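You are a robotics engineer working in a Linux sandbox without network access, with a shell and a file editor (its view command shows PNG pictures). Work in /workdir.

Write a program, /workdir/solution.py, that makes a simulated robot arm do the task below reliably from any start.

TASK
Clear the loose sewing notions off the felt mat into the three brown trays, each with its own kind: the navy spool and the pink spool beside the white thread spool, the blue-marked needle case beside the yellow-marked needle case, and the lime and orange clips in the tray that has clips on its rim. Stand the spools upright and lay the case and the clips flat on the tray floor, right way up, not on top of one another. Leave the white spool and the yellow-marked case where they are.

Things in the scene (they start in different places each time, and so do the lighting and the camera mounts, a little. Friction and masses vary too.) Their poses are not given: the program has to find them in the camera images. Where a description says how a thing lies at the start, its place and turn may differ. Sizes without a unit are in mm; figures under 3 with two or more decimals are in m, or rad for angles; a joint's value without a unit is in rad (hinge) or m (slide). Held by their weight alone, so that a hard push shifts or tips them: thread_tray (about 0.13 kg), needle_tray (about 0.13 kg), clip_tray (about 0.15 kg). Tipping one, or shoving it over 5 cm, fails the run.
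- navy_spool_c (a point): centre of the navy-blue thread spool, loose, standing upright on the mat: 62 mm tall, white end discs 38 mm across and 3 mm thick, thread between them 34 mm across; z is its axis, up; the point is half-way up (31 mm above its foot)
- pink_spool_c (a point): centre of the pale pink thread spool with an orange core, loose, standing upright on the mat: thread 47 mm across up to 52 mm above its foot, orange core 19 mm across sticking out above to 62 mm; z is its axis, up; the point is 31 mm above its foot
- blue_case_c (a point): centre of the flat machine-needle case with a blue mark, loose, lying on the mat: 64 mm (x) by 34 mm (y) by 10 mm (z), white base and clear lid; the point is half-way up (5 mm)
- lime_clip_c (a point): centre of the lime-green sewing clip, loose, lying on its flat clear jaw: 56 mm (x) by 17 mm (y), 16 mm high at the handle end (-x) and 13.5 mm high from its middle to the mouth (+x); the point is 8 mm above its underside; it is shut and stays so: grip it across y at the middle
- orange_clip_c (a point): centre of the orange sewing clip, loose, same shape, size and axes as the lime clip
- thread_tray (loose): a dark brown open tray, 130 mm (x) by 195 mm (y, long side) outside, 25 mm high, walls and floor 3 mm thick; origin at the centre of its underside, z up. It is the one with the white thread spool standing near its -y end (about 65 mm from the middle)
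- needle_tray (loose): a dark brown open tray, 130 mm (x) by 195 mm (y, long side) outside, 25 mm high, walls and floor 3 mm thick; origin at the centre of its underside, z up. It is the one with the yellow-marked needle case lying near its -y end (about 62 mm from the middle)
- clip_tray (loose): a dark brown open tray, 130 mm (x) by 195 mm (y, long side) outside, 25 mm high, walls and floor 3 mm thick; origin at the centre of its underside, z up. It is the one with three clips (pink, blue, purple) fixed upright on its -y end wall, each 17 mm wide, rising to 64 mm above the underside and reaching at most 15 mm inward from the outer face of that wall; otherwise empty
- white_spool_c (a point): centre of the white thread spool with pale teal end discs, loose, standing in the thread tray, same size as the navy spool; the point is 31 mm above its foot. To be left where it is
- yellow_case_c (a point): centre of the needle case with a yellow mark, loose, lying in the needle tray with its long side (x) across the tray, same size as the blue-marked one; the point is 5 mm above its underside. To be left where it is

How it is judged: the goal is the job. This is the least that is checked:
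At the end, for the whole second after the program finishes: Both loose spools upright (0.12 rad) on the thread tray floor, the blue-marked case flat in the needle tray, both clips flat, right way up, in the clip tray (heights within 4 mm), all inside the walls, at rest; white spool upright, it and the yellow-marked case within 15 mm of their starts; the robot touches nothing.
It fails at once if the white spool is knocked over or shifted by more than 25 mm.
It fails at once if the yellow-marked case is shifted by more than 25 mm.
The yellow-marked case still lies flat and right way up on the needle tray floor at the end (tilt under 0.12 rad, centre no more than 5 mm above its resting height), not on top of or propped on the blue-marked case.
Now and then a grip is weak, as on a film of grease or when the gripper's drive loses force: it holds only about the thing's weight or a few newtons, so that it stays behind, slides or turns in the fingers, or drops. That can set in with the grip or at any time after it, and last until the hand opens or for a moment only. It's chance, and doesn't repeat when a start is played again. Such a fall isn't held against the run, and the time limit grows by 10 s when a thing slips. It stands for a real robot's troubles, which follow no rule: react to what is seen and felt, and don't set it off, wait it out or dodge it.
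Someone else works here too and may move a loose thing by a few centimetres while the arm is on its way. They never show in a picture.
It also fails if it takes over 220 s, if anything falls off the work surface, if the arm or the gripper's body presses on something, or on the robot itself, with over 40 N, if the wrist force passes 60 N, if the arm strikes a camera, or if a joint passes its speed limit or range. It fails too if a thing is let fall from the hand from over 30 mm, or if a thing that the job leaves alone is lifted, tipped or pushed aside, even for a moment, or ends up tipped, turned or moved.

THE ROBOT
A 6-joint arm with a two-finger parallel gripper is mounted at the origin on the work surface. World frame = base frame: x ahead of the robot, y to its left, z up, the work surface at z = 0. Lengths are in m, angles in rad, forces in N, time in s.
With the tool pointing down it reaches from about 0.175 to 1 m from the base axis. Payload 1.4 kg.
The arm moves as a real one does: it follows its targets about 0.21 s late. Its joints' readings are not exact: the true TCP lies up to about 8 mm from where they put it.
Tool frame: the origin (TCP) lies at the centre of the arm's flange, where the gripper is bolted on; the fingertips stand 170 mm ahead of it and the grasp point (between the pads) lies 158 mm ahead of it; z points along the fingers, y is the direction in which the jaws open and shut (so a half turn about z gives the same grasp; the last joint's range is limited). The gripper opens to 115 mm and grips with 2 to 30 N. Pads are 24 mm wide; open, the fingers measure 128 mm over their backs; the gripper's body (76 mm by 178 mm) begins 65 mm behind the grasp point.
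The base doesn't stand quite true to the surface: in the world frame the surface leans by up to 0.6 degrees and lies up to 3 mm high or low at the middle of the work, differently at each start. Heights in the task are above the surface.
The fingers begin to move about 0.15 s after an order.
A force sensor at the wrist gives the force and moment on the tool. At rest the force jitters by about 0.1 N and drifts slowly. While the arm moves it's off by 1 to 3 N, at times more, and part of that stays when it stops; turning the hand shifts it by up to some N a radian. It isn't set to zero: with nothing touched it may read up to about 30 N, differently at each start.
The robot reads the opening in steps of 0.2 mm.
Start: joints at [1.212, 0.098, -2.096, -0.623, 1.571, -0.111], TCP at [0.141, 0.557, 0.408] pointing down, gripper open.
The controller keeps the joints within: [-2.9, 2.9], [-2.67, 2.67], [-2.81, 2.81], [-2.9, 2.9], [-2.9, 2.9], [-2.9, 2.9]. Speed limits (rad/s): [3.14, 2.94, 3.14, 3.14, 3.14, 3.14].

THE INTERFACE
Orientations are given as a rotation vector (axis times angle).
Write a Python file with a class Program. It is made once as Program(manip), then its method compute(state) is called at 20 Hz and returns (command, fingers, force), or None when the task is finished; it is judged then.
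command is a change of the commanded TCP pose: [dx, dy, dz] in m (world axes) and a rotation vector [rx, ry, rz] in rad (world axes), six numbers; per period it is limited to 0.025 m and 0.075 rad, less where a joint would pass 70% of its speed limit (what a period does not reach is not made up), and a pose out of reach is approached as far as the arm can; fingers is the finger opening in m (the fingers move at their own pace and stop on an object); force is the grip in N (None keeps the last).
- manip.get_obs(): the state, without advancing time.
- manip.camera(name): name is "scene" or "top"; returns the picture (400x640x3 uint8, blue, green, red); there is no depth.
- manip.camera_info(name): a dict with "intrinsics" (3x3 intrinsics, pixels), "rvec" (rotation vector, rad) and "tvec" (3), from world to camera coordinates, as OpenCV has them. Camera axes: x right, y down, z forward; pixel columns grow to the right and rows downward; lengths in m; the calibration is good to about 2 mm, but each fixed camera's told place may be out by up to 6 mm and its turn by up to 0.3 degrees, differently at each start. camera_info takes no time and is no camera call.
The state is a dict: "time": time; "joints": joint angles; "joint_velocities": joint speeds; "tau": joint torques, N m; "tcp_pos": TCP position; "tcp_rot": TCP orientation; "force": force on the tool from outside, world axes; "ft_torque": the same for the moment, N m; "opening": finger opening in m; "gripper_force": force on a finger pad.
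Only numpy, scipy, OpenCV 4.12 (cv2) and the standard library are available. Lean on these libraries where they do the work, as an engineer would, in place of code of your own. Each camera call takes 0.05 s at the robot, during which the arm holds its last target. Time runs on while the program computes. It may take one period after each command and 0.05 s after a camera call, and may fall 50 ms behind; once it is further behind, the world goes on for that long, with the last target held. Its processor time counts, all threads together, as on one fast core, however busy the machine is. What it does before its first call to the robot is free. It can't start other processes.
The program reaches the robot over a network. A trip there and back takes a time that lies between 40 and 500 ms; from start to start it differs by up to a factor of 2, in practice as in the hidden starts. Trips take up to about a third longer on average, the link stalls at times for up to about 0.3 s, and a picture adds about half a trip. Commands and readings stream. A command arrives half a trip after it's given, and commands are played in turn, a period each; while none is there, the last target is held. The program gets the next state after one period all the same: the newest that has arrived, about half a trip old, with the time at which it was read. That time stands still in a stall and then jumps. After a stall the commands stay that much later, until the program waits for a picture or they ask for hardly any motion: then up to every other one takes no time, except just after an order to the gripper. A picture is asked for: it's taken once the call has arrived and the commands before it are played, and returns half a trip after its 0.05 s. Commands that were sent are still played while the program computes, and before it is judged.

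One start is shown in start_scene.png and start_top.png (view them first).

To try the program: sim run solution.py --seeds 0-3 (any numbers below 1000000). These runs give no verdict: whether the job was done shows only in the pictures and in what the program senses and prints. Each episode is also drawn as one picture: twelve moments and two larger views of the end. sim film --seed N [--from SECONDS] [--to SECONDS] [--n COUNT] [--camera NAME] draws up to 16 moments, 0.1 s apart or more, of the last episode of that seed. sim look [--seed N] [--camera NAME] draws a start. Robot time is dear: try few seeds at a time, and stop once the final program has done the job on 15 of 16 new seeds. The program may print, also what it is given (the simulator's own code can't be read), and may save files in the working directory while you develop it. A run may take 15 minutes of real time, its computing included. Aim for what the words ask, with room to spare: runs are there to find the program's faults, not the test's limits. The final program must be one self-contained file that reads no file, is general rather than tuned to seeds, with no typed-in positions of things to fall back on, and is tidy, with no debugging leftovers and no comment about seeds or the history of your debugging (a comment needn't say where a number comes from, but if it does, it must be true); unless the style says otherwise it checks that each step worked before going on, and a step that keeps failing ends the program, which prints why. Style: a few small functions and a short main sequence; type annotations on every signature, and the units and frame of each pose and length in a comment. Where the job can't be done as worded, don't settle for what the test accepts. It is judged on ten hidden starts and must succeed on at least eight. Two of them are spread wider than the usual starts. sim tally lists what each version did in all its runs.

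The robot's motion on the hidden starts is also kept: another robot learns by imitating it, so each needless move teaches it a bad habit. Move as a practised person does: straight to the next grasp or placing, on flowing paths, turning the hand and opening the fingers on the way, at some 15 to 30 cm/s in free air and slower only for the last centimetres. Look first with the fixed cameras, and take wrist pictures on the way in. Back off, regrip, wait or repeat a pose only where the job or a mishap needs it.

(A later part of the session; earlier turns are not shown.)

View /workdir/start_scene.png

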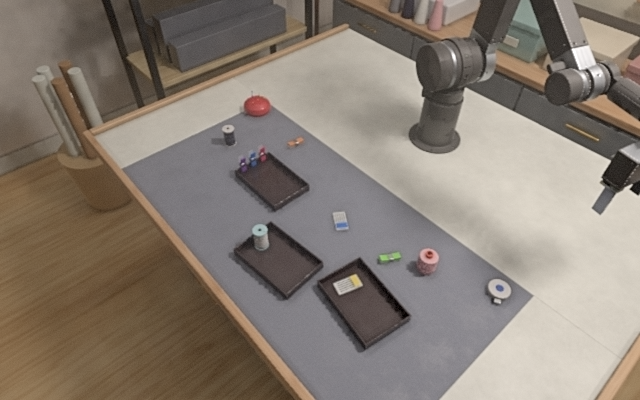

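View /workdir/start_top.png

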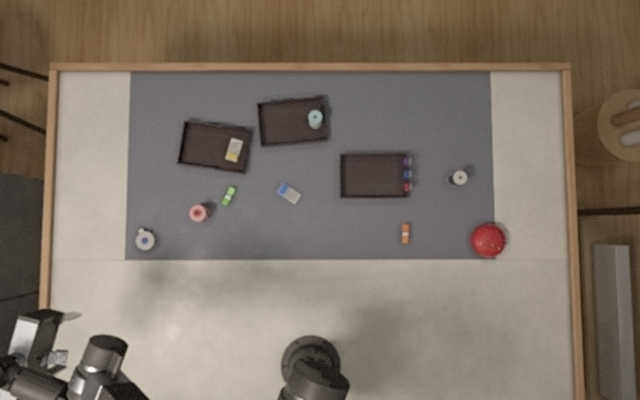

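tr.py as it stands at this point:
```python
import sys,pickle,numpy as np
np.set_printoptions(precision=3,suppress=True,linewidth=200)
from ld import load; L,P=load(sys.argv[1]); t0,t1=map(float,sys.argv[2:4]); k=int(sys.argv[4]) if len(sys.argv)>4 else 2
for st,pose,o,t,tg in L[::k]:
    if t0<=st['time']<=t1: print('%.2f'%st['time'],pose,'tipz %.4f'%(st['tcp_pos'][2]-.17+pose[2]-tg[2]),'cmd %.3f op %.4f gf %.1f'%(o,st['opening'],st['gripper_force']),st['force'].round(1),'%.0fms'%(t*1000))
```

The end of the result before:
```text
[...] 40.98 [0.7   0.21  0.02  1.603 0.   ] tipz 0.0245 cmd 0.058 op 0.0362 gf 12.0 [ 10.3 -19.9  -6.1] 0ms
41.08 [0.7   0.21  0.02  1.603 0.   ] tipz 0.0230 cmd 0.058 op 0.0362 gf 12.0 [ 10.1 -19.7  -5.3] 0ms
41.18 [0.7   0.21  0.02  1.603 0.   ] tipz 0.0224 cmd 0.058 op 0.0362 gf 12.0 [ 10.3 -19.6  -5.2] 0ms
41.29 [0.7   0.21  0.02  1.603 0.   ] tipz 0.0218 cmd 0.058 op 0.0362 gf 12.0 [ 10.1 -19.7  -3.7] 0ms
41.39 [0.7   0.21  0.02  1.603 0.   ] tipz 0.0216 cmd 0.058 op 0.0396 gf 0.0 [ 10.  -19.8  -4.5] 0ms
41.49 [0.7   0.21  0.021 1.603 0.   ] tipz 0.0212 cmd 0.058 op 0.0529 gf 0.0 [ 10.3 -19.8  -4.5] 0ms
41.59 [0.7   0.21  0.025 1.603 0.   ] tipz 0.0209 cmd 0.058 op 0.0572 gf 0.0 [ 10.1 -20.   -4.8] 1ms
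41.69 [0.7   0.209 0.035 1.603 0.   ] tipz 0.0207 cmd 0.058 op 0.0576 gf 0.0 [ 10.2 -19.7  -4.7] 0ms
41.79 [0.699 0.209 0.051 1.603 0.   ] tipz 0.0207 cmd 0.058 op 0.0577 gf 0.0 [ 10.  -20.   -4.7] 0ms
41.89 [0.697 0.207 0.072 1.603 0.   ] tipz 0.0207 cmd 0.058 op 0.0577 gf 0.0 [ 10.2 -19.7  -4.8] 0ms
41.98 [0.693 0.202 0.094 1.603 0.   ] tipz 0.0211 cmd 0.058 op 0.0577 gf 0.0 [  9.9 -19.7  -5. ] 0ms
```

```bash
cd /workdir && python3 tr.py 114610 25.9 26.9 1 | cut -c1-130; python3 tr.py 114610 33.3 34.1 1| cut -c1-130; python3 tr.py 114610 10 10.8 1| cut -c1-130; cat probe3.py | tail -60; ls data | head -80
```

```text
25.92 [ 0.643 -0.263  0.007  0.065  0.   ] tipz 0.0294 cmd 0.000 op 0.0168 gf 12.0 [ 16.7 -20.1  -5.8] 0ms
25.97 [ 0.643 -0.263  0.007  0.065  0.   ] tipz 0.0234 cmd 0.000 op 0.0168 gf 12.0 [ 17.  -20.1  -5.9] 0ms
26.02 [ 0.643 -0.263  0.007  0.065  0.   ] tipz 0.0187 cmd 0.000 op 0.0168 gf 12.0 [ 16.9 -20.2  -6. ] 0ms
26.07 [ 0.643 -0.263  0.007  0.065  0.   ] tipz 0.0147 cmd 0.000 op 0.0168 gf 12.0 [ 16.2 -20.4  -5.8] 0ms
26.12 [ 0.643 -0.263  0.007  0.065  0.   ] tipz 0.0128 cmd 0.037 op 0.0168 gf 12.0 [ 16.4 -20.3  -5.5] 0ms
26.18 [ 0.643 -0.263  0.007  0.065  0.   ] tipz 0.0119 cmd 0.037 op 0.0168 gf 12.0 [ 14.4 -19.8   3.2] 0ms
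26.22 [ 0.643 -0.263  0.007  0.065  0.   ] tipz 0.0119 cmd 0.037 op 0.0168 gf 12.0 [ 14.8 -19.7   1.4] 0ms
26.27 [ 0.643 -0.263  0.007  0.065  0.   ] tipz 0.0119 cmd 0.037 op 0.0168 gf 12.0 [ 14.2 -20.1   2.4] 1ms
26.32 [ 0.643 -0.263  0.007  0.065  0.   ] tipz 0.0119 cmd 0.037 op 0.0168 gf 12.0 [ 14.4 -19.4   2.7] 1ms
26.36 [ 0.643 -0.263  0.007  0.065  0.   ] tipz 0.0119 cmd 0.037 op 0.0168 gf 12.0 [ 14.2 -19.6   3.6] 0ms
26.42 [ 0.643 -0.263  0.007  0.065  0.   ] tipz 0.0119 cmd 0.037 op 0.0168 gf 12.0 [ 14.1 -19.1   4.4] 0ms
26.48 [ 0.643 -0.263  0.007  0.065  0.   ] tipz 0.0119 cmd 0.037 op 0.0168 gf 12.0 [ 14.3 -19.2   4.5] 0ms
26.52 [ 0.643 -0.263  0.007  0.065  0.   ] tipz 0.0119 cmd 0.037 op 0.0168 gf 12.0 [ 14.2 -19.5   4.5] 0ms
26.57 [ 0.643 -0.263  0.007  0.065  0.   ] tipz 0.0113 cmd 0.037 op 0.0195 gf 0.0 [ 15.8 -19.7  -5.5] 14ms
26.62 [ 0.643 -0.263  0.008  0.065  0.   ] tipz 0.0104 cmd 0.037 op 0.0268 gf 0.0 [ 15.8 -20.2  -5.6] 0ms
26.68 [ 0.643 -0.263  0.009  0.065  0.   ] tipz 0.0097 cmd 0.037 op 0.0331 gf 0.0 [ 16.3 -19.7  -5.3] 0ms
26.73 [ 0.643 -0.263  0.012  0.065  0.   ] tipz 0.0090 cmd 0.037 op 0.0357 gf 0.0 [ 16.7 -20.1  -4.9] 0ms
26.77 [ 0.643 -0.263  0.016  0.065  0.   ] tipz 0.0086 cmd 0.037 op 0.0366 gf 1.9 [ 16.1 -18.8  -0.6] 0ms
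26.82 [ 0.643 -0.263  0.022  0.065  0.   ] tipz 0.0086 cmd 0.037 op 0.0367 gf 2.8 [ 15.  -18.6   0.8] 0ms
26.88 [ 0.643 -0.263  0.029  0.065  0.   ] tipz 0.0086 cmd 0.037 op 0.0369 gf 3.0 [ 15.1 -18.8   0.9] 1ms
33.31 [ 0.64  -0.218  0.007  0.065  0.   ] tipz 0.0193 cmd 0.000 op 0.0168 gf 12.0 [ 15.4 -20.2  -5.3] 0ms
33.36 [ 0.64  -0.218  0.007  0.065  0.   ] tipz 0.0153 cmd 0.000 op 0.0168 gf 12.0 [ 16.3 -19.7  -5.2] 0ms
33.41 [ 0.64  -0.218  0.007  0.065  0.   ] tipz 0.0124 cmd 0.037 op 0.0168 gf 12.0 [ 16.2 -19.6  -5.9] 0ms
33.47 [ 0.64  -0.218  0.007  0.065  0.   ] tipz 0.0104 cmd 0.037 op 0.0168 gf 12.0 [ 16.8 -20.2  -5.5] 0ms
33.52 [ 0.64  -0.218  0.007  0.065  0.   ] tipz 0.0095 cmd 0.037 op 0.0168 gf 12.0 [ 16.7 -20.1  -5.4] 0ms
33.57 [ 0.64  -0.218  0.007  0.065  0.   ] tipz 0.0094 cmd 0.037 op 0.0168 gf 12.0 [ 15.6 -19.9  -1.2] 0ms
33.61 [ 0.64  -0.218  0.007  0.065  0.   ] tipz 0.0095 cmd 0.037 op 0.0168 gf 12.0 [ 15.7 -20.   -3. ] 0ms
33.66 [ 0.64  -0.218  0.007  0.065  0.   ] tipz 0.0095 cmd 0.037 op 0.0168 gf 12.0 [ 15.4 -19.9  -1.9] 0ms
33.72 [ 0.64  -0.218  0.007  0.065  0.   ] tipz 0.0094 cmd 0.037 op 0.0168 gf 12.0 [ 15.3 -19.6  -0.6] 0ms
33.77 [ 0.64  -0.218  0.007  0.065  0.   ] tipz 0.0094 cmd 0.037 op 0.0168 gf 12.0 [ 15.1 -19.7   0.5] 1ms
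33.81 [ 0.64  -0.218  0.007  0.065  0.   ] tipz 0.0094 cmd 0.037 op 0.0168 gf 12.0 [ 15.  -19.8   1.4] 1ms
33.86 [ 0.64  -0.218  0.007  0.065  0.   ] tipz 0.0090 cmd 0.037 op 0.0195 gf 0.0 [ 15.9 -20.   -5.3] 20ms
33.92 [ 0.64  -0.218  0.008  0.065  0.   ] tipz 0.0085 cmd 0.037 op 0.0268 gf 0.0 [ 16.9 -20.1  -5.3] 0ms
33.96 [ 0.64  -0.218  0.009  0.065  0.   ] tipz 0.0082 cmd 0.037 op 0.0324 gf 1.3 [ 16.1 -18.5  -2.4] 0ms
34.01 [ 0.64  -0.218  0.012  0.065  0.   ] tipz 0.0082 cmd 0.037 op 0.0353 gf 2.8 [ 16.2 -18.2   0.8] 0ms
34.07 [ 0.64  -0.218  0.016  0.065  0.   ] tipz 0.0082 cmd 0.037 op 0.0366 gf 2.6 [ 16.2 -18.5   0.2] 0ms
10.01 [0.702 0.15  0.02  1.603 0.   ] tipz 0.0438 cmd 0.000 op 0.0469 gf 11.9 [ 10.3 -19.6  -6. ] 0ms
10.06 [0.702 0.15  0.02  1.603 0.   ] tipz 0.0375 cmd 0.000 op 0.0469 gf 11.9 [  9.8 -19.5  -5.9] 0ms
10.12 [0.702 0.15  0.02  1.603 0.   ] tipz 0.0317 cmd 0.000 op 0.0469 gf 11.9 [  9.9 -19.8  -6.1] 0ms
10.17 [0.702 0.15  0.02  1.603 0.   ] tipz 0.0282 cmd 0.000 op 0.0469 gf 11.9 [ 10.1 -20.2  -5.9] 0ms
10.21 [0.702 0.15  0.02  1.603 0.   ] tipz 0.0261 cmd 0.067 op 0.0469 gf 11.9 [ 10.2 -19.7  -6.2] 0ms
10.27 [0.702 0.15  0.02  1.603 0.   ] tipz 0.0251 cmd 0.067 op 0.0469 gf 12.0 [  9.  -19.2   2.9] 0ms
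10.31 [0.702 0.15  0.02  1.603 0.   ] tipz 0.0251 cmd 0.067 op 0.0469 gf 11.9 [  9.3 -19.6   0.9] 0ms
10.37 [0.702 0.15  0.02  1.603 0.   ] tipz 0.0251 cmd 0.067 op 0.0469 gf 11.9 [  9.  -19.5   2.4] 0ms
10.42 [0.702 0.15  0.02  1.603 0.   ] tipz 0.0251 cmd 0.067 op 0.0467 gf 12.0 [  8.4 -19.5   2.9] 0ms
10.47 [0.702 0.15  0.02  1.603 0.   ] tipz 0.0250 cmd 0.067 op 0.0467 gf 11.9 [  8.2 -20.1   3.6] 0ms
10.51 [0.702 0.15  0.02  1.603 0.   ] tipz 0.0250 cmd 0.067 op 0.0467 gf 11.9 [  8.3 -19.7   3.5] 0ms
10.57 [0.702 0.15  0.02  1.603 0.   ] tipz 0.0250 cmd 0.067 op 0.0467 gf 12.0 [  8.5 -19.4   3.5] 0ms
10.60 [0.702 0.15  0.02  1.603 0.   ] tipz 0.0250 cmd 0.067 op 0.0467 gf 12.0 [  8.6 -19.6   3.4] 0ms
10.66 [0.702 0.15  0.02  1.603 0.   ] tipz 0.0244 cmd 0.067 op 0.0494 gf 0.0 [  9.7 -19.8  -6. ] 13ms
10.72 [0.702 0.15  0.021 1.603 0.   ] tipz 0.0235 cmd 0.067 op 0.0567 gf 0.0 [ 10.2 -19.7  -5.6] 0ms
10.76 [0.702 0.15  0.022 1.603 0.   ] tipz 0.0229 cmd 0.067 op 0.0623 gf 0.0 [ 10.6 -19.6  -4.9] 0ms
        sc=[match(view,parts,p,Rz(yaw+k*step),.01,ground)[0] for k in(-1,0,1)]
        yaw+=step*np.clip(.5*(sc[2]-sc[0])/max(2*sc[1]-sc[0]-sc[2],1e-6),-1,1)
    s,u=match(view,parts,p,Rz(yaw),.01,ground)
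    return s,view.cam.at_height(u,p[2]),yaw,u
FLOOR=(.45,.47,.55)

MID=np.array([.52,0,0]);AREA=np.array([.3,.58,0])
def survey(top):
    out={}
    for n in ('navy','pink','blue','lime','orange'):
        N={'navy':1,'white':1,'pink':1,'lime':8,'orange':8}.get(n,16)
        out[n]=locate(top,n,MID+[0,0,HEIGHT[n]],np.arange(N)*np.pi/8,AREA)
    trays=[]
    for k in range(3):
        r=locate(top,'tray',MID,np.arange(18)*np.pi/18,AREA); trays.append(r)
        h=cv2.convexHull(top.cam.project(box((-70,70),(-102,102),(0,25))@Rz(r[2]).T+r[1]).astype('i4'))
        cv2.fillConvexPoly(top.F[brown],h,0)
    for n in('white','yellow'):
        c=[(locate(top,n,t[1]+[0,0,HEIGHT[n]]+Rz(t[2])@[0,e*.063,0],[0] if n=='white' else [t[2],t[2]+np.pi],.035,FLOOR),i) for i,t in enumerate(trays) for e in(-1,1)]
        out[n],i=max(c,key=lambda r:r[0][0]); out['t'+n]=trays.pop(i)
    out['tc']=trays[0]
    return out
import numpy as np, cv2, pickle, glob
from scipy.spatial.transform import Rotation as R
from scipy.ndimage import gaussian_filter1d
def rot(y): return R.from_euler('z',y)*R.from_euler('x',np.pi)
class Program:
    def __init__(s, m): s.m=m; s.g=None; s.log=[]; s.pics=[]; s.f=0.115
    def go(s,p,v=0.25):
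        p=np.array(p,float); n=int(max(np.linalg.norm(p[:3]-s.p[:3])/v,abs(p[3]-s.p[3])/1.0)/0.05)+1
        P=np.vstack([[s.p]*6,np.linspace(s.p,p,n+1),[p]*6]); P=gaussian_filter1d(P,2,axis=0,mode='nearest',truncate=3)
        for q in P: yield from s.step(q)
    def step(s,q):
        d=q-s.p; s.p=q.copy(); yield ([*d[:3],0,0,d[3]],s.f,10)
    def wait(s,n):
        for _ in range(n): yield from s.step(s.p)
    def pic(s):
        d={c:s.m.camera(c) for c in('scene','top')}; d['state']=s.m.get_obs(); d['cmd']=s.p.copy()
        for c in('scene','top'): d[c+'_info']=s.m.camera_info(c)
        s.pics.append(d)
    def main(s):
        M=R.from_rotvec(s.st['tcp_rot']).as_matrix()
        s.p=np.array([*s.st['tcp_pos'],np.arctan2(M[1,0],M[0,0])]); s.pic()
        d=s.pics[0]; o=survey(View(camera(d['top_info']),d['top'])); touch=[]
        for n in sorted(('blue','lime','orange','navy','pink'),key=lambda n:-o[n][1][1]):
            _,p,y,_=o[n]; az=np.arctan2(p[1],p[0]); y=az+(y-az+np.pi/2)%np.pi-np.pi/2
            if n in('navy','pink'): y=.6
            s.f=.065
            yield from s.go([p[0]-.015,p[1]-.015,.275,y]); yield from s.wait(6); s.pic(); s.pics[-1]['name']=n
            if n in('navy','pink'): continue
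            yield from s.go([p[0],p[1],.19,y]); yield from s.wait(10)
            f0=s.st['force'][2]
            while s.st['force'][2]-f0<2 and s.p[2]>.155: yield from s.step(s.p-[0,0,.00022,0])
            s.pics[-1]['touch']=s.st['tcp_pos']; print(n,s.st['tcp_pos'])
            yield from s.step(s.p+[0,0,.008,0]); yield from s.go([p[0],p[1],.275,y])
        pickle.dump((s.log,s.pics),open('data/h%d.pkl'%int(abs(s.pics[0]['state']['force'][0])*1000),'wb'))
    def compute(s, st):
        s.st=st
        if s.g is None: s.g=s.main()
        o=next(s.g,None); s.log.append((st,s.p.copy(),s.f)); return o
g0.pkl
h12388.pkl
h1728.pkl
h219.pkl
h5000.pkl
h5532.pkl
p000.pkl
p001.pkl
p002.pkl
p003.pkl
p004.pkl
p005.pkl
p006.pkl
p007.pkl
p008.pkl
p009.pkl
p010.pkl
p011.pkl
p012.pkl
p013.pkl
p014.pkl
p015.pkl
r114610.txt
r119307.txt
r125927.txt
r145660.txt
r16006.pkl
r16006.txt
r20944.txt
r2173.pkl
r2173.txt
r24595.pkl
r24595.txt
r4164.txt
r46213.txt
r50582.txt
r55717.pkl
r55717.txt
r68851.txt
s114610.pkl
s119307.pkl
s125927.pkl
s145660.pkl
s20944.pkl
s24595.pkl
s4164.pkl
s46213.pkl
s50582.pkl
s55717.pkl
s68851.pkl
sF125927.pkl
sF24595.pkl
sF50582.pkl
sF55717.pkl
```

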